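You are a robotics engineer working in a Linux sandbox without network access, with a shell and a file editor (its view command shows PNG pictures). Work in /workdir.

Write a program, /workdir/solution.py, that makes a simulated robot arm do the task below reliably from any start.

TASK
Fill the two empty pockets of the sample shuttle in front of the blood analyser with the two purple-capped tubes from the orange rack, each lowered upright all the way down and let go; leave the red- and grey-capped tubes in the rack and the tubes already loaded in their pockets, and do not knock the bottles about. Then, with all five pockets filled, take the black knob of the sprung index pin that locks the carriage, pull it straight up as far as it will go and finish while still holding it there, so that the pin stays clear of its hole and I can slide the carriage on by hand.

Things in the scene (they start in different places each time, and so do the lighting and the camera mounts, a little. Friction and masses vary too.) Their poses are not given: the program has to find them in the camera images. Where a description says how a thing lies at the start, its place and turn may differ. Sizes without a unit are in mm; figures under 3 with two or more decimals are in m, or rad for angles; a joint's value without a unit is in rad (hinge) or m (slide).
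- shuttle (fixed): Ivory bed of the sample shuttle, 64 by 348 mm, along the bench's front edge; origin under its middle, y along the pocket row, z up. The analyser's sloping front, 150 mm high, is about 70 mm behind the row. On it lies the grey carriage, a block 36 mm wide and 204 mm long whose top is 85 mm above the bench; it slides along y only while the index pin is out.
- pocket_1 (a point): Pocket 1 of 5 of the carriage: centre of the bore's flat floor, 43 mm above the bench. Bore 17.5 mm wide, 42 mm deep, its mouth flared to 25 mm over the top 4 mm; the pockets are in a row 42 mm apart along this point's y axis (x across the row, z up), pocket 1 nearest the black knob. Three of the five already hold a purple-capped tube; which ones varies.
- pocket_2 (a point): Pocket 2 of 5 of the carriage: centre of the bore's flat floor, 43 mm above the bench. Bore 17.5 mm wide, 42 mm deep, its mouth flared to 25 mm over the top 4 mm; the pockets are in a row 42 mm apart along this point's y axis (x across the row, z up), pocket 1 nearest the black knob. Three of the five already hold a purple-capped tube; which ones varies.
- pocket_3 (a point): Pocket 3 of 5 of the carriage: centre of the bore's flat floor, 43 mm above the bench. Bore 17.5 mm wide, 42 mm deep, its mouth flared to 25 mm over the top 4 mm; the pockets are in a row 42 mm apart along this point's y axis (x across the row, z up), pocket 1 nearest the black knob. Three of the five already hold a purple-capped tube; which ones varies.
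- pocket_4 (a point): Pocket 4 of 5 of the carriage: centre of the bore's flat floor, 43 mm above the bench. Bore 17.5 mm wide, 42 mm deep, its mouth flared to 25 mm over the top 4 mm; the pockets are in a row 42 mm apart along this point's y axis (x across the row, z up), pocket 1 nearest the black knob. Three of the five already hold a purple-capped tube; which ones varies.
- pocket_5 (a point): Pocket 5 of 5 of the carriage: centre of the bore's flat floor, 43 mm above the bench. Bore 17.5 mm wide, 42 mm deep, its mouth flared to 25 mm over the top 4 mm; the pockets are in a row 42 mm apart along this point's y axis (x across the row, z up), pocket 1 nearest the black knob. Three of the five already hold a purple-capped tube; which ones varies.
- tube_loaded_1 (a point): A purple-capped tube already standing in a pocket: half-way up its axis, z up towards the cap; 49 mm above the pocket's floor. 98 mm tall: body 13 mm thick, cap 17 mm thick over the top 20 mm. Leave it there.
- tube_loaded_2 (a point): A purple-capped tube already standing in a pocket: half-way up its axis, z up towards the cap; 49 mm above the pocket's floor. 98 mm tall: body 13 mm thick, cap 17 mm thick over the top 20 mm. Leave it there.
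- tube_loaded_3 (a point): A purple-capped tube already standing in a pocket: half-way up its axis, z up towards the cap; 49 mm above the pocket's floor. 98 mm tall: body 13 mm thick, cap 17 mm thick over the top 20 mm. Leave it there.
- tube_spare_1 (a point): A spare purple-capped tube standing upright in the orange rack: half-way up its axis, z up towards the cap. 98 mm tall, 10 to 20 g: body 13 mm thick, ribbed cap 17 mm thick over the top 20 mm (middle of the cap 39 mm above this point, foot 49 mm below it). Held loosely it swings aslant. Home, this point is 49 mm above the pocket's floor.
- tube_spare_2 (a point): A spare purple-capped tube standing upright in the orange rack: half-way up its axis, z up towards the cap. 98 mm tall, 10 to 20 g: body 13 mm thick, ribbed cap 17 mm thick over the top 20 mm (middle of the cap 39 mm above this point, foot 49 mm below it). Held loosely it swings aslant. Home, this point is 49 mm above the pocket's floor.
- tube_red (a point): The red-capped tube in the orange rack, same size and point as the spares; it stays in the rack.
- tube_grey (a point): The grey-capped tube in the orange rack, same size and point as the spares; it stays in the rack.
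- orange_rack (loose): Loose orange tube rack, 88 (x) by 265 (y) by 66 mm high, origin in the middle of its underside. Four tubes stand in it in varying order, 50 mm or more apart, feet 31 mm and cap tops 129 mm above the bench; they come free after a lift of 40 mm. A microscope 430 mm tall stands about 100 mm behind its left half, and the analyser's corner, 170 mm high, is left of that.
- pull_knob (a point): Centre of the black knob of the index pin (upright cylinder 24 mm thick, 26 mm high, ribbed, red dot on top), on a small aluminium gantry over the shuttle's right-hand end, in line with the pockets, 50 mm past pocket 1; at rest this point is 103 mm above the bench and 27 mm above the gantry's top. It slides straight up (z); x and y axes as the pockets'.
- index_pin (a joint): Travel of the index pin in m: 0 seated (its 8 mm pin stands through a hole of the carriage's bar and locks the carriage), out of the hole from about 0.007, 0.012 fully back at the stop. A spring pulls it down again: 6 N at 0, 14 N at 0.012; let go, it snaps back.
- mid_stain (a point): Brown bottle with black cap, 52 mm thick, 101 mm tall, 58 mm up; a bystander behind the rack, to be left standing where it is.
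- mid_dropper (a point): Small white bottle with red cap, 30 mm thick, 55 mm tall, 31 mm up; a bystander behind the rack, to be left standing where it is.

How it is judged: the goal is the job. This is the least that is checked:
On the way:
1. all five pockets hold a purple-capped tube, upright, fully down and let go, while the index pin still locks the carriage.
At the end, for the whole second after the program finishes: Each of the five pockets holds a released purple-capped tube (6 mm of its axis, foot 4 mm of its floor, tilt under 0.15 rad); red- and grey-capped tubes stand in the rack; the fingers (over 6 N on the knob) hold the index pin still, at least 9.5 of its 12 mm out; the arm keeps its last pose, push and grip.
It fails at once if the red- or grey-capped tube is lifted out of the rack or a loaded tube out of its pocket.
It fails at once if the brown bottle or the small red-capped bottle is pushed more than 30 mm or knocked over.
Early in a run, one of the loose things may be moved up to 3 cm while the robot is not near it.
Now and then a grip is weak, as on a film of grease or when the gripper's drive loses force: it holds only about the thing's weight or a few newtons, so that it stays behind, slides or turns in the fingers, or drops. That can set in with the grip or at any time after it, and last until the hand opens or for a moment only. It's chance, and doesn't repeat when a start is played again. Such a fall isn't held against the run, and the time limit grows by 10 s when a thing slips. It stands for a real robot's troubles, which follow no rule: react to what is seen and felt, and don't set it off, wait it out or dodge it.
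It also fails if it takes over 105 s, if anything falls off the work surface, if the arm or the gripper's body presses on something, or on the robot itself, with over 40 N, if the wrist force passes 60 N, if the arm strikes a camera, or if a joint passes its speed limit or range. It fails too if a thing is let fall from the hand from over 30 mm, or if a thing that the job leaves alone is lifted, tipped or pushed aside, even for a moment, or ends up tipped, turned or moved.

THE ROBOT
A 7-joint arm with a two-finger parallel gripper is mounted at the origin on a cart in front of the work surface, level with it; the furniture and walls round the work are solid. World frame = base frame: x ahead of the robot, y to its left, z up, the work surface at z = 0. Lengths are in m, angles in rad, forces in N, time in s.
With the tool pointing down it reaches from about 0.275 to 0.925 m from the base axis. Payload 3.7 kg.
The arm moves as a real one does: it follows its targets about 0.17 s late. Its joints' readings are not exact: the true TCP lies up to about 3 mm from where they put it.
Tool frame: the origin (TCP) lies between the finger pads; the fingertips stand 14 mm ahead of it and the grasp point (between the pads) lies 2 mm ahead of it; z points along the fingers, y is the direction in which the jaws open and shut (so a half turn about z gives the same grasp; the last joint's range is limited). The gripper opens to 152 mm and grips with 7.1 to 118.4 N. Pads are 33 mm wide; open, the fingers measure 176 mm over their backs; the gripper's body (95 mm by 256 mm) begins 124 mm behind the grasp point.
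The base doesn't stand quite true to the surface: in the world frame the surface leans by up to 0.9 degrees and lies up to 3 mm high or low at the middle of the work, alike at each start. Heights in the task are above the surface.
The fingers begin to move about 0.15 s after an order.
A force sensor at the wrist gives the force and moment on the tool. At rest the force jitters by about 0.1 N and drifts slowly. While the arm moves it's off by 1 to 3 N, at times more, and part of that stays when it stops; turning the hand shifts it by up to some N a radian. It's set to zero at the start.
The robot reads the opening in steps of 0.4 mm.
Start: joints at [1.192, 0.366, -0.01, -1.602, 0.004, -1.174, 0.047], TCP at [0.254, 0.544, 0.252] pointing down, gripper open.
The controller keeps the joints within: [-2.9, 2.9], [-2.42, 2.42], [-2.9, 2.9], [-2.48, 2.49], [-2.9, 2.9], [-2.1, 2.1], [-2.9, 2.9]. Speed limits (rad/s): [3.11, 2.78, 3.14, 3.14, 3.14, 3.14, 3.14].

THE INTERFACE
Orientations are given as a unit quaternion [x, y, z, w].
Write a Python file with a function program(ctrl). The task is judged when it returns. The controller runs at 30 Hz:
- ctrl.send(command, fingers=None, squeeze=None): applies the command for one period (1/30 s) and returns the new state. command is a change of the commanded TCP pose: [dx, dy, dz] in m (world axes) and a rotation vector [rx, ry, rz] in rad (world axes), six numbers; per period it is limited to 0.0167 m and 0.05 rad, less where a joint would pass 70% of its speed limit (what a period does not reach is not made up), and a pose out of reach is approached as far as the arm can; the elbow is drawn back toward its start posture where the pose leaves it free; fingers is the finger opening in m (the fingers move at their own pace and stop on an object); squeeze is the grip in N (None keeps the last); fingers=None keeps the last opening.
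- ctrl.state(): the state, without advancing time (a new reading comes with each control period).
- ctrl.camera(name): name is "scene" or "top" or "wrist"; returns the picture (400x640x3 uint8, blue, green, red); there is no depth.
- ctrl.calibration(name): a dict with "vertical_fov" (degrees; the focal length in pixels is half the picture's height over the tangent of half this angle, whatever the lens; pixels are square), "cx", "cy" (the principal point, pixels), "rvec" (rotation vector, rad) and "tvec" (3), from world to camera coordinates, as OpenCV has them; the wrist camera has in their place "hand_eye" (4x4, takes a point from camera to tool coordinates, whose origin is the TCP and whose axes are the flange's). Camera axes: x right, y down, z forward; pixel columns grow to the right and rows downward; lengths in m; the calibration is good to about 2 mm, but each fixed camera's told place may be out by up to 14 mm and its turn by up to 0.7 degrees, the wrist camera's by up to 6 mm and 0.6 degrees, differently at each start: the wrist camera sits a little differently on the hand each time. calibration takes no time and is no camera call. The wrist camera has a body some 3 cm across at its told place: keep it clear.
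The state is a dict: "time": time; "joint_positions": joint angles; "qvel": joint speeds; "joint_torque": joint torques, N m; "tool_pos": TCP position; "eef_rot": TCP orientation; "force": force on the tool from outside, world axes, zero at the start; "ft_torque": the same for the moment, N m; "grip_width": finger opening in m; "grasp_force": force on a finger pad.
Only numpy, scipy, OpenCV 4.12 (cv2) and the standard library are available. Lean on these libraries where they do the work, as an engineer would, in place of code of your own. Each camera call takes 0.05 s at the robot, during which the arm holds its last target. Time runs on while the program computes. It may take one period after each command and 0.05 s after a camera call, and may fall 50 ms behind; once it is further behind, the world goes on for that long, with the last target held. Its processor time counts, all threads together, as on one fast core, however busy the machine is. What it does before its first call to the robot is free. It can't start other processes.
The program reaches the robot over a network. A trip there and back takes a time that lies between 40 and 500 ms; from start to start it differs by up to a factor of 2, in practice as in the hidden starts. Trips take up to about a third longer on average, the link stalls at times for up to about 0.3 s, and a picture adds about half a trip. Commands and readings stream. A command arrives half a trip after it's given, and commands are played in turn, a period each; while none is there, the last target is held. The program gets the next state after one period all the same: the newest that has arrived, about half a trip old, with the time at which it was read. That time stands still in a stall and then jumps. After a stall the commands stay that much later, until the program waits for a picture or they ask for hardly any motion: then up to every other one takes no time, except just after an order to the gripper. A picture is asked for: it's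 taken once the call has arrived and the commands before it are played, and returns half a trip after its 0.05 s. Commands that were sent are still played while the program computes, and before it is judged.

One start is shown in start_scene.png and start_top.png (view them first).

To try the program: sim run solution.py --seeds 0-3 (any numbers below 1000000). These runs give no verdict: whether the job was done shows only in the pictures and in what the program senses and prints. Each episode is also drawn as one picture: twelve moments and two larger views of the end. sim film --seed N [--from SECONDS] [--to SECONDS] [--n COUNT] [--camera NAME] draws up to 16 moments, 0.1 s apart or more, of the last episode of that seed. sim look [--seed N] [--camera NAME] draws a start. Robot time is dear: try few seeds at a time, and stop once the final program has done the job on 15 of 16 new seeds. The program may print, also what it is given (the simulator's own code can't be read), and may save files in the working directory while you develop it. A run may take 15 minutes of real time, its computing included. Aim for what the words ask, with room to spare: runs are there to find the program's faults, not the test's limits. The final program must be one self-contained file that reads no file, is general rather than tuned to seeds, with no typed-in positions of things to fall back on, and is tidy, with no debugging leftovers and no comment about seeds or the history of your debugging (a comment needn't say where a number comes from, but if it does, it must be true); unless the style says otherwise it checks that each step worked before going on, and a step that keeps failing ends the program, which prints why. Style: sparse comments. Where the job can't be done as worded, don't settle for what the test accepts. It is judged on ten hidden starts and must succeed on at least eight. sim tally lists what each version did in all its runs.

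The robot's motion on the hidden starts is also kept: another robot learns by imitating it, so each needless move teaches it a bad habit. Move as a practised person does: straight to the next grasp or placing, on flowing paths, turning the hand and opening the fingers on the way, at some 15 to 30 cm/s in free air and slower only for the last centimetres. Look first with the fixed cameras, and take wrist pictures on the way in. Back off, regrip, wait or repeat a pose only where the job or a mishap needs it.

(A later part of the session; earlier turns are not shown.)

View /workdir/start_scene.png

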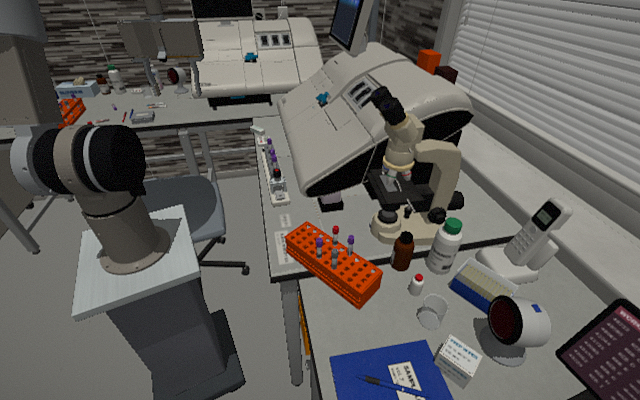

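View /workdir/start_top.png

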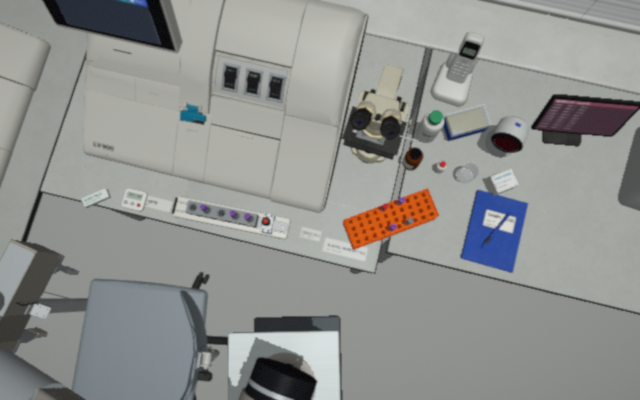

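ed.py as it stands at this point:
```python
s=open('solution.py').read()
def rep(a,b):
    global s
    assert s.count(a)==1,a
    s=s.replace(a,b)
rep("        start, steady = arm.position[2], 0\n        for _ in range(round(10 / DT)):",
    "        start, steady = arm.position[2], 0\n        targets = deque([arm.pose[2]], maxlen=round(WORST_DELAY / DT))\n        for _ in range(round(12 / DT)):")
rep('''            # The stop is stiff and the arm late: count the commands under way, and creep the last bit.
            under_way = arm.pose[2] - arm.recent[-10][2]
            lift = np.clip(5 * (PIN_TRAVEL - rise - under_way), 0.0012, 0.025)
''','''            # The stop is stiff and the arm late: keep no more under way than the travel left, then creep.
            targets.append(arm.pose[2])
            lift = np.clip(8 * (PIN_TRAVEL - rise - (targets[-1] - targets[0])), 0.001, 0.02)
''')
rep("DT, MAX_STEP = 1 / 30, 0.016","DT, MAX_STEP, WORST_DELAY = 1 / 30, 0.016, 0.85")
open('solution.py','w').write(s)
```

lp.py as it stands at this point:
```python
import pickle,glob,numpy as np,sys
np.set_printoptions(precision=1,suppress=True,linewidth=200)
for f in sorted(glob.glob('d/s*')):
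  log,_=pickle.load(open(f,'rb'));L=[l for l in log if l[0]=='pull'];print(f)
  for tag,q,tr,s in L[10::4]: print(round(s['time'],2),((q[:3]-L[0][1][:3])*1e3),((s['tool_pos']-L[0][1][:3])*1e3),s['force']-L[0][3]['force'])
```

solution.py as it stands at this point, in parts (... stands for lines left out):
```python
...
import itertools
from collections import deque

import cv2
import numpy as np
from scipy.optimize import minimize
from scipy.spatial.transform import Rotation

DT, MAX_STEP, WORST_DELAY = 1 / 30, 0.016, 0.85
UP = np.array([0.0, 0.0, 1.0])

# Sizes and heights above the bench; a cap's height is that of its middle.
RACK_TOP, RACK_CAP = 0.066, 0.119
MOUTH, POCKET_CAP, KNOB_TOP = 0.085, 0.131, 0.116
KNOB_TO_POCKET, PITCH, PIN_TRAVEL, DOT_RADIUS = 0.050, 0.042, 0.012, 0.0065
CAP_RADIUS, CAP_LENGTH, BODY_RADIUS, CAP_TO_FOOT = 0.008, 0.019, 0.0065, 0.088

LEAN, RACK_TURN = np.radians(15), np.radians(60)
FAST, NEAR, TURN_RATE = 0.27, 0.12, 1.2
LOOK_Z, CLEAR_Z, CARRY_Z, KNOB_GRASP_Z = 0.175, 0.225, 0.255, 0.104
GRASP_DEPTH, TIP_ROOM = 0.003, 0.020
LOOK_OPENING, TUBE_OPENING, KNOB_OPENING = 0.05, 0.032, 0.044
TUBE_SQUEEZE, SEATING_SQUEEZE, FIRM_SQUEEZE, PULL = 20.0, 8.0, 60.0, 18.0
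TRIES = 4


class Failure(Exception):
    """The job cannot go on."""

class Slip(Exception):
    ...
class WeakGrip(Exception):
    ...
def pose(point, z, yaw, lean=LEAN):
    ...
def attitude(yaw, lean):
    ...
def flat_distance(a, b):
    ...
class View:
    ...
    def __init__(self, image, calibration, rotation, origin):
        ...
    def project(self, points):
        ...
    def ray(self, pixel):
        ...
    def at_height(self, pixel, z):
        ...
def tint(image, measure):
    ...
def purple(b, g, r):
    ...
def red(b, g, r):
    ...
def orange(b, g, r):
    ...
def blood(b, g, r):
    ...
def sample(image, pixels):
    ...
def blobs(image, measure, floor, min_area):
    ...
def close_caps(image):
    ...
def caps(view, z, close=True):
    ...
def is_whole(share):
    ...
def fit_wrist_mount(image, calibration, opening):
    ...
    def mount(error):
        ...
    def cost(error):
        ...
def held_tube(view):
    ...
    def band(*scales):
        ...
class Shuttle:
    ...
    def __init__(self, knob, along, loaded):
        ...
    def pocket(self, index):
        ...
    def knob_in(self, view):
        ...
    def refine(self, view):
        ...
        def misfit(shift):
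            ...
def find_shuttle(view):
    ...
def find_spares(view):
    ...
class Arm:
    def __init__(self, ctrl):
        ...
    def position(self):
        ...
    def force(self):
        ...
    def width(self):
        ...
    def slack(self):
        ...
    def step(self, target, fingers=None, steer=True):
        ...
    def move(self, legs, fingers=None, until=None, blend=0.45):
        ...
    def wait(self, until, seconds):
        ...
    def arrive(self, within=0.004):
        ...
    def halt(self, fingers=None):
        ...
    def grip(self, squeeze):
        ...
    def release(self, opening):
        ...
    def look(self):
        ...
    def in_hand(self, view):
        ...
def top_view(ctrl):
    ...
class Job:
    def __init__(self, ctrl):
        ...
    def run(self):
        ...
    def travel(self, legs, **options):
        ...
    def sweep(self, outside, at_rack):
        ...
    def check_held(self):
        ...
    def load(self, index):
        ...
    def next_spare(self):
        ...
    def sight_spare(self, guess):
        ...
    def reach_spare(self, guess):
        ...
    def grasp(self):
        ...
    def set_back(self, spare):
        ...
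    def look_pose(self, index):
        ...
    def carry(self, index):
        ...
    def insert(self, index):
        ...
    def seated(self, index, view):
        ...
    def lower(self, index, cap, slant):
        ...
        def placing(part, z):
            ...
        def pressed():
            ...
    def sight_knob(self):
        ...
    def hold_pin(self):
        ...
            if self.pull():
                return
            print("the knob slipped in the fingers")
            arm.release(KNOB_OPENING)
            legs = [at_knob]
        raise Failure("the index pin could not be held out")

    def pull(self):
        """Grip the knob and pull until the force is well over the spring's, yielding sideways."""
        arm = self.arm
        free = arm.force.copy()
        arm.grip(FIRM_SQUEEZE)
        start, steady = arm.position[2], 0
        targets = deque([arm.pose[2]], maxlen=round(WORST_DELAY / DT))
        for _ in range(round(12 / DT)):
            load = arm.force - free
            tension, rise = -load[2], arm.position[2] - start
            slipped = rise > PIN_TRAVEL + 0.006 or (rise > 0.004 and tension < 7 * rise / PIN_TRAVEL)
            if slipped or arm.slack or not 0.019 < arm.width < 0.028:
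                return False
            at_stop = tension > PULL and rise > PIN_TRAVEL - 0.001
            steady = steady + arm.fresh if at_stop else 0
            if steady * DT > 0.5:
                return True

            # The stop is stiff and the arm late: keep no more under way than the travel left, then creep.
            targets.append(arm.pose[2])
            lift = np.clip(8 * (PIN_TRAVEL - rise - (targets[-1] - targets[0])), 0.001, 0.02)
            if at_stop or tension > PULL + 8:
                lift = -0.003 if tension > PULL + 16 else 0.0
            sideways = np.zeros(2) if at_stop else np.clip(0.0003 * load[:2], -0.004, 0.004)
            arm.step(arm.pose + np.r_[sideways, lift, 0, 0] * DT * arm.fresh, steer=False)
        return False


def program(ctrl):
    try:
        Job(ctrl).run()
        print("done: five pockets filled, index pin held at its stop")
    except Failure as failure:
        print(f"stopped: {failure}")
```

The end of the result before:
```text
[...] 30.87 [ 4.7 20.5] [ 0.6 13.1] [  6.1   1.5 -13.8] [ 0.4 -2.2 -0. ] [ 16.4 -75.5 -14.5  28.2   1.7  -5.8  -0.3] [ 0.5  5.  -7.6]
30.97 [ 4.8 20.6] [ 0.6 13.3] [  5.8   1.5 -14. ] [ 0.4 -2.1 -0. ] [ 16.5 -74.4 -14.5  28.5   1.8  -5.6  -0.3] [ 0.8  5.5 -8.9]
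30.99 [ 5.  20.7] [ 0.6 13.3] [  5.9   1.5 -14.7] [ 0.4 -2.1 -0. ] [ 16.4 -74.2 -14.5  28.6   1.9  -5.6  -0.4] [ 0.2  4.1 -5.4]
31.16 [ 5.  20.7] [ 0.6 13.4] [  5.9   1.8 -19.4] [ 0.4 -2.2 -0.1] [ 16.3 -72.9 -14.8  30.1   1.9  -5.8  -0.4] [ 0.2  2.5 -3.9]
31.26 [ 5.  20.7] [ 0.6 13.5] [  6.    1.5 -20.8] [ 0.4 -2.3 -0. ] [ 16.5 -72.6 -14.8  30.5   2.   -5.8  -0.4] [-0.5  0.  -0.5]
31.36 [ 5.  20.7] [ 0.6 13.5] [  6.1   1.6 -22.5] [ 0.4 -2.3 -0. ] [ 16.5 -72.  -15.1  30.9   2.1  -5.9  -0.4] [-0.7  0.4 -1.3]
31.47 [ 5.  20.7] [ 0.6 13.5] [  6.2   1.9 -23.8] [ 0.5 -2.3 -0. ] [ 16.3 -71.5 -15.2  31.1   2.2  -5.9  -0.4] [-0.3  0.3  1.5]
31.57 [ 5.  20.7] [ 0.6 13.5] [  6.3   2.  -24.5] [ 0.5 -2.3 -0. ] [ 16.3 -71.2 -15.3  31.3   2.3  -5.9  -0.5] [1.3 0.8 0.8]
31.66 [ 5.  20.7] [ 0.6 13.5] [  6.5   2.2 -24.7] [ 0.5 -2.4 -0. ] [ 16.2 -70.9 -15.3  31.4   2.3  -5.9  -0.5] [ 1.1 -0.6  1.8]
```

```bash
cd /workdir && cat > lp3.py <<'E'
import pickle,glob,numpy as np,sys
np.set_printoptions(precision=1,suppress=True,linewidth=220)
f='old/s224032473.pkl'
log,_=pickle.load(open(f,'rb'))
tags=[l[0] for l in log]
i=[k for k in range(1,len(tags)) if tags[k]!=tags[k-1]]
print([(k,tags[k]) for k in i])
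k=tags.index('carry')
for tag,q,tr,s in log[k-12:k+32]: print(tag,round(s['time'],2),((q[:3]-log[k][1][:3])*1e3),((s['tool_pos']-log[k][1][:3])*1e3),s['force'],s['joint_torque'][[1,3,5]],s['qvel'][[1,3,5]]*1e3)
f='d/s225909686.pkl'
log,_=pickle.load(open(f,'rb'));L=[l for l in log if l[0]=='pull']
for tag,q,tr,s in L[8::2]: print(round(s['time'],2),((q[:3]-L[0][1][:3])*1e3)[[0,2]],((s['tool_pos']-L[0][1][:3])*1e3)[[0,2]],s['force'],s['ft_torque'],s['joint_torque'][[1,3,5]],s['qvel'][[1,3,5]]*1e3,round(s['grasp_force'],1))
E
python lp3.py
```

```text
[(120, 'sight_spare'), (129, 'reach_spare'), (166, 'grasp'), (178, 'carry'), (282, 'insert'), (285, 'lower'), (361, 'load'), (464, 'sight_spare'), (472, 'reach_spare'), (506, 'grasp'), (518, 'carry'), (617, 'insert'), (621, 'lower'), (703, 'load'), (713, 'hold_pin'), (801, 'pull')]
grasp 6.12 [-0.  0. -0.] [-0.2  0.7  2.1] [-1.3  0.6 -0.2] [-26.    5.6   2.9] [ -2.3 -41.3  62.5]
grasp 6.16 [-0.  0. -0.] [-0.3  0.6  1.4] [-1.6  0.6  0.2] [-32.5   5.1   2.9] [  1.1 -34.4  54.2]
grasp 6.2 [-0.  0. -0.] [-0.5  0.6  0.5] [-1.4  0.6 -0.4] [-41.3   4.9   2.8] [  0.1 -30.1  44.4]
grasp 6.22 [-0.  0. -0.] [-0.6  0.6  0. ] [-1.2  1.  -0.8] [-47.    4.9   2.8] [  0.2 -29.7  39.4]
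grasp 6.27 [-0.  0. -0.] [-0.8  0.6 -0.8] [-1.5  0.8 -0.6] [-57.    4.8   2.9] [  0.2 -25.7  34.4]
grasp 6.3 [-0.  0. -0.] [-1.   0.7 -1.4] [-1.7  0.9 -0.1] [-65.8   4.8   2.9] [  0.3 -24.3  30.9]
grasp 6.33 [-0.  0. -0.] [-1.2  0.7 -1.9] [-1.6  0.7 -0.2] [-75.1   4.8   2.9] [  0.5 -24.2  29.6]
grasp 6.37 [-0.  0. -0.] [-1.3  0.8 -2.5] [-1.6  0.8 -0. ] [-85.    4.8   2.9] [ -0.3 -22.1  26.5]
grasp 6.4 [-0.  0. -0.] [-1.4  0.8 -3. ] [-1.6  0.9  0.1] [-95.5   4.8   2.8] [ -0.2 -20.3  25.6]
grasp 6.42 [-0.  0. -0.] [-1.5  0.9 -3.4] [-1.6  0.3 -0.9] [-98.7   4.9   2.9] [ -7.6 -23.1  25.1]
grasp 6.46 [-0.  0. -0.] [-1.6  0.9 -3.6] [-1.8  0.8 -0.2] [-98.6   5.1   3. ] [-23.9 -22.1  17.5]
grasp 6.49 [-0.  0. -0.] [-1.6  0.9 -3.5] [-1.8  0.5 -0.8] [-96.7   5.1   2.9] [-37.5 -20.5  23.4]
carry 6.53 [0. 0. 0.] [-1.4  0.8 -3.1] [-1.5  0.7 -0.4] [-93.1   5.1   2.9] [-46.5 -17.4  22.9]
carry 6.55 [0.  0.  0.1] [-1.3  0.8 -2.8] [-1.7  0.8 -0.6] [-91.7   5.    2.9] [-48.8 -16.7  22.5]
carry 6.59 [0.  0.  0.2] [-1.   0.6 -2.1] [-1.5  1.  -0.1] [-88.7   4.9   3. ] [-51.5 -15.8  20.8]
carry 6.62 [0.  0.  0.6] [-0.8  0.5 -1.6] [-1.4  0.5 -0.2] [-87.    4.8   2.9] [-48.1 -15.2  21.5]
carry 6.66 [0.  0.  1.1] [-0.6  0.4 -1.1] [-1.5  0.4  0.2] [-86.    4.8   3. ] [-45.5 -13.7  18.7]
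carry 6.7 [0. 0. 2.] [-0.4  0.2 -0.5] [-1.7  0.8  0.1] [-85.6   5.    3. ] [-39.  -17.1  17.6]
carry 6.72 [0.  0.  3.1] [-0.3  0.2 -0.3] [-1.8  0.8 -0.1] [-85.8   5.1   3. ] [-36.2 -14.5  16. ]
carry 6.76 [0.  0.  4.6] [-0.2  0.1  0. ] [-1.8  1.  -0.1] [-86.6   5.2   3. ] [-32.6 -13.9  12.2]
carry 6.8 [0.  0.  6.5] [-0.1  0.1  0.3] [-2.   0.8 -0.4] [-88.3   5.5   3.1] [-30.5 -12.1   7.5]
carry 6.83 [0.  0.  8.6] [-0.   0.1  0.5] [-2.   0.8 -0.4] [-89.6   5.6   3.1] [-33.2 -10.3   4.3]
carry 6.87 [ 0.   0.  10.9] [0.  0.1 0.9] [-2.3  1.2 -0.4] [-91.9   6.    3. ] [-35.8  -5.7  -0.5]
carry 6.89 [ 0.   0.  13.4] [0.1 0.  1.3] [-2.4  1.3 -0.8] [-93.4   6.2   2.5] [-40.4  -2.9  -1.3]
carry 6.92 [ 0.   0.  16.1] [ 0.2 -0.2  2. ] [-2.2  1.8 -0.9] [-95.1   7.2   1.8] [-48.    0.5   0.8]
carry 6.96 [ 0.  0. 19.] [ 0.4 -0.5  2.8] [-2.1  1.8 -1.2] [-96.5   9.    0.6] [-57.5   0.2   1.6]
carry 7.0 [ 0.   0.  22.1] [ 0.6 -0.9  4.1] [-1.8  1.9 -1.3] [-97.1  12.4  -1.5] [-71.   -1.5  -0.5]
carry 7.03 [ 0.   0.  25.5] [ 0.7 -1.2  5.1] [-1.1  0.9 -0.9] [-97.1  15.   -2.3] [-80.8   3.5 -31. ]
carry 7.07 [ 0.   0.  29.3] [ 0.1 -1.1  7. ] [-0.9  0.1 -0.8] [-96.1  20.3  -2.4] [ -92.6    0.7 -102. ]
carry 7.09 [ 0.   0.  33.6] [-0.5 -0.7  8.2] [-1.1 -0.1 -1.1] [-95.4  24.1  -2.4] [-100.9   -0.6 -126.7]
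carry 7.12 [ 0.   0.  38.4] [-1.5  0.1  9.9] [-1.5  1.  -1.1] [-94.4  30.   -2.3] [-109.    -0.6 -148.7]
carry 7.16 [ 0.   0.  43.7] [-2.5  0.9 11.8] [-2.   1.1 -1.5] [-93.9  34.9  -2.3] [-115.6   11.5 -160.9]
carry 7.2 [ 0.   0.  49.4] [-3.2  1.4 14.9] [-1.5  0.5 -1.5] [-94.9  35.   -2.5] [-125.3   62.1 -169.7]
carry 7.22 [ 0.   0.  55.5] [-3.1  1.4 17.2] [-1.7  0.9 -1.6] [-95.5  34.4  -2.5] [-131.7   86.  -183.4]
carry 7.26 [ 0.   0.  61.8] [-2.8  1.3 20.7] [-1.7  0.2 -1. ] [-96.2  33.8  -2.5] [-140.7  105.8 -204.5]
carry 7.29 [ 0.   0.  68.4] [-2.3  1.2 24.6] [-2.2  0.6 -1.5] [-97.   33.7  -2.4] [-152.   119.4 -226.4]
carry 7.33 [-0.  0. 75.] [-1.8  1.1 30. ] [-1.5  1.4 -1.5] [-97.5  34.2  -2.4] [-165.5  134.4 -257.3]
carry 7.36 [-0.1  0.1 81.6] [-1.5  1.  33.5] [-1.5  0.9 -1.1] [-97.5  34.5  -2.3] [-176.1  143.8 -274.2]
carry 7.39 [-0.4  0.2 88. ] [-1.2  0.8 38.5] [-1.5  1.1 -0.5] [-97.1  34.8  -2.4] [-187.7  159.2 -298.7]
carry 7.42 [-1.1  0.6 94.1] [-0.9  0.5 43.9] [-2.1  1.1 -0.9] [-95.9  34.6  -2.4] [-198.4  172.2 -317.5]
carry 7.46 [-2.3  1.3 99.7] [-0.6  0.1 49.7] [-2.2  0.1 -0.8] [-94.   34.5  -2.4] [-207.7  180.3 -333.9]
carry 7.49 [ -4.2   2.5 104.7] [-0.5 -0.2 55.7] [-2.5 -0.1 -0.4] [-92.3  34.7  -2.4] [-213.4  185.6 -349.1]
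carry 7.53 [ -6.8   4.4 109. ] [-0.4 -0.5 61.8] [-2.2 -0.1 -0.8] [-90.6  34.7  -2.4] [-219.   192.8 -361.8]
carry 7.57 [-10.    7.1 112.5] [-0.3 -0.7 69.7] [-2.   0.7 -0.1] [-89.4  34.2  -2.3] [-222.   195.6 -367.3]
27.79 [0. 0.] [-0.3  1.1] [ 2.3 -0.5  0. ] [-0.  0.  0.] [2.1 4.9 2.5] [-0.6 -0.7 -0.7] 0.0
27.87 [0. 0.] [-0.3  1.1] [ 2.5 -0.3  0. ] [-0.  0.  0.] [5.9 6.  2.4] [-0.4 -0.2 -1.3] 0.0
27.93 [0. 0.] [-0.4  1. ] [ 2.5 -0.6  0.3] [-0. -0.  0.] [2.7 6.9 2.4] [10.8  0.4  0.3] 0.0
27.99 [0. 0.] [-0.6  0.7] [ 2.  -0.8  0.2] [-0.  0.  0.] [-2.7  7.9  2.4] [12.7 -2.2 -0.6] 0.0
28.06 [0. 0.] [-0.1  0.4] [14.2 -5.7 -2.8] [-1.  -2.9  0.1] [-3.7  8.9  0.5] [ 7.1 54.  49.2] 32.3
28.12 [0.  0.7] [0.  0.3] [ 4.4 -1.2  3.8] [ 0.  -0.7  0.1] [-1.3 10.   0.7] [1.  6.8 2.6] 60.0
28.18 [0.1 2. ] [0.  0.3] [ 5.7 -0.9  4.3] [-0.1 -0.6  0.1] [-0.  11.2  0.3] [ 0.2 -0.2 -0.3] 60.0
28.26 [0.1 3.3] [0.  0.3] [ 6.5 -0.1  4. ] [ 0.1 -0.9  0.1] [ 0.4 12.9 -0.2] [ 1.6 -0.4  2.5] 60.0
28.32 [0.2 4.7] [-0.   0.3] [ 7.2 -1.4  5.5] [-0.2 -1.1  0.1] [ 0.9 13.9 -0.4] [ 1.5 -0.7  1.6] 60.0
28.39 [0.3 6. ] [-0.1  0.3] [ 8.2 -1.4  6.5] [-0.2 -1.3  0.1] [ 1.3 14.4 -0.5] [1.7 0.1 0.6] 60.0
28.46 [0.5 7.3] [-0.1  0.2] [ 8.7 -1.4  7.2] [-0.2 -1.5  0.1] [ 1.8 15.  -0.5] [ 1.   1.1 -0. ] 60.0
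28.52 [0.6 8.7] [-0.1  0.2] [ 9.3 -1.5  7.9] [-0.2 -1.7  0.1] [ 2.2 15.4 -0.5] [0.9 0.6 1.8] 60.0
28.59 [ 0.7 10. ] [-0.1  0.2] [ 9.9 -1.4  8.8] [-0.2 -1.9  0.1] [ 2.7 15.9 -0.6] [1.7 0.5 1.7] 60.0
28.66 [ 0.9 11. ] [-0.2  0.2] [10.5 -1.4  9.5] [-0.2 -2.   0.1] [ 3.1 16.5 -0.6] [ 1.5 -0.2  1.2] 60.0
28.73 [ 1.1 11.5] [-0.2  0.1] [11.1 -1.2 10.6] [-0.1 -2.2  0.1] [ 3.  17.2 -0.6] [ 2.7 -0.1  1.2] 60.0
28.79 [ 1.3 11.8] [-0.2  0.2] [11.9 -0.8 10. ] [-0.1 -2.4  0.1] [-3.8 19.2 -1.5] [0.1 0.9 0.5] 60.0
28.87 [ 1.5 12. ] [-0.1  0.2] [10.6  0.1  6.7] [ 0.2 -1.9  0.1] [-16.6  19.9  -3.1] [ 1.6  9.  -5.9] 60.0
28.92 [ 1.6 12. ] [-0.   0.3] [8.3 0.5 3.7] [ 0.3 -1.3  0.1] [-25.7  22.9  -4.3] [-0.   1.4 -0.3] 60.0
28.99 [ 1.7 12.2] [-0.1  0.5] [10.1  0.6 -4.2] [ 0.3 -1.8  0.1] [-39.6  24.1  -5.3] [  0.9  15.1 -23.7] 60.0
29.06 [ 1.9 12.8] [-0.1  0.8] [10.9 -1.  -6.8] [-0.1 -2.1  0.1] [-51.8  24.4  -5.8] [  0.1  20.8 -37.3] 60.0
29.12 [ 2.1 13.6] [-0.1  1.3] [11.  -1.1 -6.8] [-0.1 -2.3  0.1] [-63.9  23.9  -6.1] [ -1.2  26.6 -46.8] 60.0
29.19 [ 2.2 14. ] [-0.1  1.8] [11.4 -1.1 -7.5] [-0.2 -2.4  0.1] [-75.9  23.7  -6.2] [  0.1  26.2 -46.9] 60.0
29.25 [ 2.4 14.9] [-0.   2.3] [11.6 -1.4 -7.8] [-0.3 -2.6  0.1] [-83.2  23.5  -6.4] [ -3.5  25.6 -45.5] 60.0
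29.32 [ 2.5 15.8] [-0.   3.3] [10.9 -2.  -8.4] [-0.4 -2.5  0.1] [-77.2  23.8  -6.3] [-19.9  19.7 -45.4] 60.0
29.39 [ 2.7 16.4] [0.  4.2] [11.  -2.1 -8.7] [-0.4 -2.4  0.1] [-73.8  24.2  -6.2] [-16.3  16.5 -35.9] 60.0
29.46 [ 2.9 17. ] [0.  4.9] [10.1 -2.  -9.4] [-0.4 -2.3  0.1] [-73.4  24.6  -6.1] [ -9.4  11.7 -24.1] 60.0
29.52 [ 3.1 17.5] [0.  5.2] [10.1 -2.3 -9.6] [-0.4 -2.3  0.1] [-74.2  24.9  -6. ] [ -2.8   9.8 -18.2] 60.0
29.6 [ 3.2 17.9] [0.1 5.5] [ 9.8 -2.3 -9.6] [-0.4 -2.2  0.1] [-75.5  25.2  -6. ] [  0.1   8.5 -13.9] 60.0
29.67 [ 3.4 18.2] [0.1 5.7] [ 9.3 -2.3 -9.9] [-0.5 -2.2  0.1] [-78.5  25.5  -5.9] [  0.4   9.6 -16.5] 60.0
29.73 [ 3.5 18.4] [0.1 5.9] [ 9.4 -2.2 -9.9] [-0.6 -2.2  0.1] [-83.4  25.6  -5.9] [ -0.1  14.8 -23.9] 60.0
29.79 [ 3.7 18.4] [0.1 6.2] [  9.1  -2.7 -10.3] [-0.6 -2.2  0.1] [-82.5  26.   -5.9] [-11.3  15.7 -31.8] 60.0
29.86 [ 3.8 18.5] [0.1 7. ] [  8.7  -2.8 -10.5] [-0.7 -2.1  0.1] [-78.   26.4  -5.8] [-18.3  17.5 -37.7] 60.0
29.93 [ 3.9 18.6] [0.2 7.9] [  8.3  -3.  -11.3] [-0.7 -2.   0.1] [-76.3  26.7  -5.6] [-18.1  15.7 -36.6] 60.0
29.99 [ 4.  18.6] [0.2 8.7] [  7.8  -3.4 -11.6] [-0.8 -1.9  0.1] [-76.   27.   -5.5] [-14.1  15.  -32.9] 60.0
30.06 [ 4.2 18.7] [0.2 9.4] [  7.9  -3.  -12.4] [-0.8 -1.9  0.1] [-76.7  27.4  -5.4] [-10.3  15.1 -29. ] 60.0
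30.12 [ 4.3 18.8] [0.2 9.9] [  7.7  -3.1 -12.8] [-0.8 -1.8  0.1] [-77.1  27.6  -5.3] [ -8.2  13.3 -24.6] 60.0
30.19 [ 4.4 18.8] [ 0.2 10.4] [  7.6  -3.1 -13.2] [-0.8 -1.7  0.1] [-77.2  27.9  -5.3] [ -6.3  11.4 -22.2] 60.0
30.26 [ 4.5 18.9] [ 0.3 10.7] [  7.3  -3.2 -13.2] [-0.8 -1.7  0.1] [-77.1  28.2  -5.2] [ -3.5   9.2 -18.4] 60.0
30.32 [ 4.6 19. ] [ 0.3 11. ] [  6.7  -3.  -13.5] [-0.8 -1.7  0.1] [-77.1  28.4  -5.1] [ -2.5   8.1 -13.9] 60.0
30.39 [ 4.7 19. ] [ 0.3 11.2] [  6.5  -2.8 -13.5] [-0.8 -1.6  0.1] [-77.   28.7  -5. ] [  0.1   5.4 -10.3] 60.0
30.46 [ 4.8 19.1] [ 0.3 11.3] [  6.6  -2.6 -14.1] [-0.7 -1.6  0.1] [-83.5  30.2  -5.1] [  1.1  14.6 -24.6] 60.0
30.53 [ 4.9 19.2] [ 0.4 12.2] [  5.   -2.6 -14.4] [-0.7 -1.2  0.1] [-86.8  30.5  -4.5] [-24.1  29.6 -60.3] 60.0
30.58 [ 4.9 19.2] [ 0.4 13.1] [  6.2   1.2 -35.9] [ 0.2 -1.7  0.1] [-85.8  34.2  -4.4] [-25.8   5.5 -21.5] 60.0
```

```bash
cd /workdir && mv d/s* old/ && cat > ed.py <<'E'
s=open('solution.py').read()
a=s.index('    def pull(self):'); b=s.index('def program(ctrl)')
s=s[:a]+'''    def pull(self):
        """Grip the knob and pull until the force is well over the spring's; False if it slips away."""
        arm = self.arm
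        free = arm.force[2]
        # The stop is stiff and the arm late: a moderate grip gives way before the wrist is overloaded.
        arm.grip(KNOB_SQUEEZE)
        start, steady = arm.position[2], 0
        targets = deque([arm.pose[2]], maxlen=round(DELAY / DT))
        for _ in range(round(12 / DT)):
            tension, rise = free - arm.force[2], arm.position[2] - start
            slipped = rise > 2 * PIN_TRAVEL or (rise > 0.004 and tension < 7 * min(rise / PIN_TRAVEL, 1))
            if slipped or arm.slack or not 0.019 < arm.width < 0.028:
                return False
            at_stop = tension > PULL and rise > PIN_TRAVEL - 0.001
            steady = steady + arm.fresh if at_stop else 0
            if steady * DT > 0.5:
                return True
            targets.append(arm.pose[2])
            left = PIN_TRAVEL - rise - (targets[-1] - targets[0])
            lift = 0 if at_stop or tension > PULL + 8 else np.clip(6 * left, 0.0015, 0.025)
            arm.step(arm.pose + (0, 0, lift * DT * arm.fresh, 0, 0), steer=False)
        return False


'''+s[b:]
s=s.replace("DT, MAX_STEP, WORST_DELAY = 1 / 30, 0.016, 0.85","DT, MAX_STEP, DELAY = 1 / 30, 0.016, 0.45")
s=s.replace("TUBE_SQUEEZE, SEATING_SQUEEZE, FIRM_SQUEEZE, PULL = 20.0, 8.0, 60.0, 18.0","TUBE_SQUEEZE, SEATING_SQUEEZE, FIRM_SQUEEZE, KNOB_SQUEEZE, PULL = 20.0, 8.0, 60.0, 20.0, 18.0")
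open('solution.py','w').write(s)
E
python ed.py
cat > inj4.py <<'E'

_p4=Job.pull
def p4(s):
    r=_p4(s)
    def pull():
        for _ in range(90): s.arm.step(s.arm.pose,steer=False)
    if r:
        for _ in range(90): _step(s.arm,s.arm.pose,steer=False); LOG.append(('pull',s.arm.pose,s.arm.trim.copy(),s.arm.state))
    return r
Job.pull=p4
E
cat > lp.py <<'E'
import pickle,glob,numpy as np,sys
np.set_printoptions(precision=1,suppress=True,linewidth=200)
st=int(sys.argv[1]) if len(sys.argv)>1 else 4
for f in sorted(glob.glob('d/s*')):
  log,_=pickle.load(open(f,'rb'));L=[l for l in log if l[0]=='pull']
  if not L: continue
  F=np.array([l[3]['force'] for l in L]); print(f,'peak %.1f'%np.linalg.norm(F,axis=1).max(),'dur %.1f'%(L[-1][3]['time']-L[0][3]['time']))
  if st:
   for tag,q,tr,s in L[10::st]: print(round(s['time'],2),((q[:3]-L[0][1][:3])*1e3)[2].round(1),((s['tool_pos']-L[0][1][:3])*1e3),s['force']-L[0][3]['force'],round(s['grasp_force'],1),s['joint_torque'][[1,3,5]])
E
cat solution.py wrap.py inj4.py > i.py; sim run i.py --seeds 3006,2003 | grep -v drawn; python lp.py
```

```text
seed 3006: ran (37.43 s)
  peaks (forces smoothed over 0.04 s; joint_speed as a share of its limit): {'wrist_N': 48.68, 'joint_speed': 0.27}
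  printed:
      caps [([0.4281, -0.4009], 1.04), ([0.4861, -0.3872], 0.83)]
      held (np.float64(-6.0), np.float64(14.3))
      shift [ 2.6 -0.8] [([20.5, 216.5], 2.77), ([-0.0, 92.0], 1.06), ([1.0, 171.3], 0.53)] None
      lower 2 True z 125.2 maxF on way [0.9 1.3 1.7] end [-0.3  0.4 15.5] t 13.3
      caps [([0.488, -0.3883], 1.03)]
      held (np.float64(-1.2), np.float64(15.0))
      shift [-1.5  0.6] [([24.7, 125.7], 2.76), ([0.3, 87.6], 0.5)] [0. 0.]
      lower 0 True z 127.4 maxF on way [1.8 1.8 3.3] end [ 1.   0.8 14.9] t 25.4
      pull True [ 19.5  -0.5 -42.3] rise 12.1 0.0236
    done: five pockets filled, index pin held at its stop
    d/s226286059.pkl
      carry grip min 19.95193077251315
seed 2003: ran (35.01 s)
  peaks (forces smoothed over 0.04 s; joint_speed as a share of its limit): {'wrist_N': 36.96, 'joint_speed': 0.27}
  printed:
      caps [([0.4266, -0.4016], 1.02)]
      held (np.float64(-7.7), np.float64(14.8))
      shift [ 8.4 -5.1] [([14.7, 225.5], 2.72), ([0.0, 50.0], 1.03), ([1.9, 175.1], 0.9)] None
      lower 2 True z 124.2 maxF on way [0.7 0.7 0.8] end [ 0.3  0.2 16.9] t 12.5
      caps [([0.4712, -0.3379], 1.03)]
      held (np.float64(-1.9), np.float64(14.8))
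      shift [-0.9  0.3] [([25.4, 169.7], 2.62), ([0.3, 50.1], 1.04), ([3.3, 129.0], 0.61)] [-0.3 -0.1]
      lower 1 True z 127.8 maxF on way [0.8 0.9 5.5] end [-1.1 -0.4 17.8] t 23.4
      pull True [ 13.4  -2.2 -23.6] rise 11.1 0.0236
    done: five pockets filled, index pin held at its stop
    d/s226283731.pkl
      carry grip min 19.87574886996299
2 run
d/s226283731.pkl peak 37.8 dur 6.1
27.8 0.0 [-0.3  0.8  1.1] [0.5 0.1 0.5] 0.0 [4.6 5.7 2.4]
27.93 0.0 [-0.6  0.8  0.7] [ 0.6 -0.1  0.4] 0.0 [-2.1  8.3  2.3]
28.07 0.8 [0.1 0.4 0.3] [3.9 0.9 6.7] 20.0 [-0.4 11.2  0.5]
28.19 4.2 [0.  0.4 0.3] [4.6 1.2 7.2] 20.0 [ 1.5 12.3  0.4]
28.33 7.5 [-0.   0.4  0.2] [6.  0.  9.4] 20.0 [ 2.6 13.5  0.3]
28.47 10.2 [-0.1  0.5  0.2] [7.6 0.4 8.3] 20.0 [-16.4  18.   -1.7]
28.61 12.2 [-0.1  0.5  0.4] [7.3 1.6 1.1] 20.0 [-50.5  23.   -5.2]
28.74 14.7 [-0.1  0.7  1.2] [10.3 -0.  -6.8] 20.0 [-82.2  22.7  -6.7]
28.88 17.0 [-0.1  0.7  3.1] [11.  -0.8 -8.1] 20.0 [-76.1  22.7  -6.8]
29.0 18.1 [-0.1  0.7  5.1] [10.9 -1.7 -9.4] 20.0 [-76.3  23.2  -7. ]
29.12 18.5 [-0.   0.8  7.3] [ 11.   -2.5 -10.2] 20.0 [-76.5  23.5  -7.1]
29.26 18.9 [-0.   0.8  9.5] [ 11.2  -2.6 -11.9] 20.0 [-75.3  23.8  -7.2]
29.4 19.1 [-0.   0.8 11.1] [ 11.3  -3.  -13.1] 20.0 [-75.1  24.   -7.3]
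29.53 19.3 [-0.   0.8 11.7] [ 11.3  -3.2 -13.4] 20.0 [-76.6  24.1  -7.3]
29.67 19.5 [-0.   0.8 12.2] [ 11.3  -2.8 -13.6] 20.0 [-76.9  24.2  -7.3]
29.8 19.7 [-0.   0.8 12.5] [ 11.6  -2.6 -13.6] 20.0 [-76.8  24.3  -7.4]
29.93 19.9 [-0.   0.8 12.7] [ 11.8  -2.1 -15.1] 20.0 [-77.2  24.5  -7.4]
30.07 20.1 [-0.   0.9 12.8] [ 12.4  -2.1 -17.9] 20.0 [-78.7  25.   -7.6]
30.2 20.2 [-0.   0.9 12.8] [ 12.8  -2.2 -20.3] 20.0 [-79.8  25.5  -7.8]
30.33 20.2 [-0.   0.9 12.9] [ 13.3  -1.9 -22.4] 20.0 [-80.5  25.8  -8. ]
30.47 20.2 [-0.   0.9 12.9] [ 13.4  -2.  -23.5] 20.0 [-80.1  26.   -8. ]
30.59 20.2 [-0.   0.9 12.9] [ 13.5  -1.7 -24.1] 20.0 [-79.8  26.1  -8. ]
30.73 20.2 [-0.   0.9 12.9] [ 13.8  -1.6 -24.9] 20.0 [-79.3  26.2  -8. ]
30.88 20.2 [-0.   0.9 13. ] [ 14.   -1.7 -25.7] 20.0 [-78.9  26.4  -8.1]
31.01 20.2 [-0.   0.9 13. ] [ 14.1  -1.6 -26.4] 20.0 [-78.5  26.5  -8.1]
31.13 20.2 [-0.   0.9 13. ] [ 14.   -1.5 -26.6] 20.0 [-78.1  26.5  -8.1]
31.27 20.2 [-0.   0.9 13. ] [ 14.4  -1.3 -27.2] 20.0 [-77.8  26.6  -8.1]
31.41 20.2 [-0.  1. 13.] [ 14.2  -1.4 -27.8] 20.0 [-77.4  26.7  -8.1]
31.54 20.2 [-0.1  1.  13. ] [ 14.5  -1.2 -28.5] 20.0 [-77.1  26.8  -8.1]
31.67 20.2 [-0.1  1.  13. ] [ 14.6  -1.1 -28.9] 20.0 [-76.8  26.9  -8.1]
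31.8 20.2 [-0.1  1.  13. ] [ 14.8  -1.1 -29.5] 20.0 [-76.5  26.9  -8.1]
31.94 20.2 [-0.1  1.  13.1] [ 14.9  -0.8 -29.6] 20.0 [-76.2  27.   -8.1]
32.07 20.2 [-0.1  1.  13.1] [ 15.2  -1.  -29.9] 20.0 [-76.   27.1  -8.1]
32.2 20.2 [-0.1  1.  13.1] [ 15.1  -1.  -30.3] 20.0 [-75.7  27.2  -8.2]
32.33 20.2 [-0.1  1.  13.1] [ 15.3  -0.7 -30.8] 20.0 [-75.5  27.2  -8.1]
32.47 20.2 [-0.1  1.  13.1] [ 15.2  -0.9 -31. ] 20.0 [-75.2  27.3  -8.2]
32.6 20.2 [-0.1  1.  13.1] [ 15.4  -0.7 -31.6] 20.0 [-75.1  27.3  -8.1]
32.73 20.2 [-0.1  1.  13.1] [ 15.4  -0.6 -31.9] 20.0 [-74.8  27.4  -8.2]
32.88 20.2 [-0.1  1.  13.1] [ 15.3  -2.  -31.8] 20.0 [-74.6  27.3  -8.1]
33.0 20.2 [-0.1  1.  13.1] [ 15.7  -1.9 -32. ] 20.0 [-74.4  27.3  -8.1]
33.13 20.2 [-0.1  1.  13.1] [ 15.6  -1.5 -32.2] 20.0 [-74.2  27.4  -8.1]
33.27 20.2 [-0.1  1.  13.1] [ 15.7  -1.3 -32.6] 20.0 [-74.1  27.4  -8.2]
33.4 20.2 [-0.1  1.  13.1] [ 15.8  -1.2 -32.3] 20.0 [-73.9  27.3  -8.2]
33.54 20.2 [-0.1  1.  13.1] [ 15.8  -1.2 -32.7] 20.0 [-73.7  27.4  -8.2]
d/s226286059.pkl peak 49.1 dur 5.7
30.55 0.0 [0.1 0.6 1.1] [-0.3 -0.1  0.2] 0.0 [3.6 5.8 2.5]
30.68 0.0 [0.9 0.1 0.9] [ 4.3 -0.1  8.3] 20.4 [-1.5  7.6  0.9]
30.74 3.3 [0.7 0.  0.7] [ 2.8  0.3 13.1] 20.0 [-0.   8.   0.8]
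30.74 3.3 [0.7 0.  0.7] [ 2.8  0.3 13.1] 20.0 [-0.   8.   0.8]
31.08 5.0 [0.7 0.  0.7] [ 5.8  0.  14. ] 20.0 [2.9 9.  0.6]
31.21 8.3 [0.7 0.  0.7] [ 6.   0.5 13.7] 20.0 [-7.7 11.1 -0.4]
31.35 11.7 [0.6 0.1 0.8] [ 7.4  0.6 11.6] 20.0 [-26.4  16.3  -3.2]
31.48 13.9 [0.6 0.1 0.8] [8.8 0.2 9.6] 20.0 [-27.6  17.8  -4.1]
31.62 16.1 [0.6 0.2 1. ] [9.3 0.8 2.8] 20.0 [-53.3  20.9  -6.3]
31.75 18.8 [0.5 0.3 1.7] [12.6 -0.  -6.2] 20.0 [-84.4  21.4  -7.7]
31.88 21.0 [0.5 0.4 4. ] [12.7  0.1 -7.9] 20.0 [-78.   21.3  -7.9]
32.02 21.6 [0.6 0.4 6.6] [13.5 -0.5 -9.8] 20.0 [-76.1  21.9  -7.8]
32.14 21.9 [0.6 0.4 8.6] [ 13.2  -0.8 -11.2] 20.0 [-78.6  22.2  -8.1]
32.28 22.2 [ 0.6  0.4 11.2] [ 13.5  -1.2 -12.9] 20.0 [-78.4  22.6  -8.2]
32.42 22.4 [ 0.6  0.5 13.4] [ 13.6  -1.3 -16.5] 20.0 [-76.2  22.8  -8.2]
32.55 22.4 [ 0.5  0.7 13.7] [ 17.3  -1.8 -30.8] 20.1 [-85.5  26.5  -9.6]
32.67 22.4 [ 0.5  0.7 13.7] [ 18.8  -1.2 -32.7] 20.1 [-88.5  28.3 -10.3]
32.82 22.4 [ 0.5  0.8 14. ] [ 19.1  -0.9 -41.1] 20.1 [-88.8  27.7 -10.3]
32.95 22.4 [ 0.5  0.8 14. ] [ 19.6  -0.6 -42.5] 20.1 [-88.1  28.  -10.4]
33.08 22.4 [ 0.5  0.7 14.1] [ 18.2  -0.  -39.9] 20.1 [-87.4  27.9 -10.5]
33.21 22.4 [ 0.5  0.7 14.1] [ 18.6   0.1 -41. ] 20.1 [-86.6  28.1 -10.4]
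33.34 22.4 [ 0.4  0.8 14.1] [ 19.4  -1.  -41.1] 20.1 [-86.   28.4 -10.4]
33.48 22.4 [ 0.4  0.8 14.1] [ 20.2  -1.  -41.3] 20.1 [-85.3  28.7 -10.5]
33.61 22.4 [ 0.4  0.8 14.1] [ 20.9  -1.3 -42.2] 20.1 [-84.7  28.9 -10.5]
33.74 22.4 [ 0.4  0.8 14.2] [ 21.2  -1.1 -42.6] 20.1 [-84.1  29.1 -10.5]
33.88 22.4 [ 0.4  0.8 14.2] [ 21.9  -1.3 -43. ] 20.1 [-83.6  29.3 -10.5]
34.02 22.4 [ 0.5  0.7 14.4] [ 18.5  -0.7 -38.1] 20.1 [-83.   27.1 -10. ]
34.14 22.4 [ 0.5  0.7 14.5] [ 18.7  -0.8 -39.1] 20.1 [-82.5  27.5 -10. ]
34.27 22.4 [ 0.5  0.7 14.5] [ 18.6  -0.5 -40. ] 20.1 [-82.   27.6 -10. ]
34.41 22.4 [ 0.5  0.7 14.5] [ 19.   -0.6 -40.9] 20.1 [-81.5  27.7 -10. ]
34.55 22.4 [ 0.5  0.7 14.5] [ 19.1  -0.1 -41.3] 20.1 [-81.1  27.8 -10. ]
34.68 22.4 [ 0.5  0.7 14.6] [ 19.2  -0.  -42.2] 20.1 [-80.7  27.9 -10. ]
34.81 22.4 [ 0.4  0.8 14.6] [ 19.6  -1.3 -42.2] 20.1 [-80.3  27.8 -10. ]
34.95 22.4 [ 0.4  0.8 14.6] [ 19.7  -1.4 -43. ] 20.1 [-79.9  28.  -10.1]
35.08 22.4 [ 0.4  0.8 14.6] [ 19.7  -1.3 -43.6] 20.1 [-79.4  28.  -10.1]
35.22 22.4 [ 0.4  0.8 14.6] [ 18.4  -3.3 -38.7] 20.0 [-79.   28.  -10.1]
35.35 22.4 [ 0.5  0.7 14.7] [ 17.9  -1.  -39.2] 20.1 [-78.7  27.8 -10.1]
35.48 22.4 [ 0.5  0.7 14.7] [ 18.2  -0.8 -39.7] 20.1 [-78.4  27.9 -10.1]
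35.62 22.4 [ 0.5  0.7 14.7] [ 18.3  -0.6 -40.5] 20.1 [-78.1  28.  -10.1]
35.75 22.4 [ 0.5  0.7 14.7] [ 18.6  -0.2 -40.8] 20.1 [-77.9  28.1 -10.1]
35.88 22.4 [ 0.5  0.7 14.7] [ 18.8  -0.2 -41. ] 20.1 [-77.6  28.3 -10.1]
```

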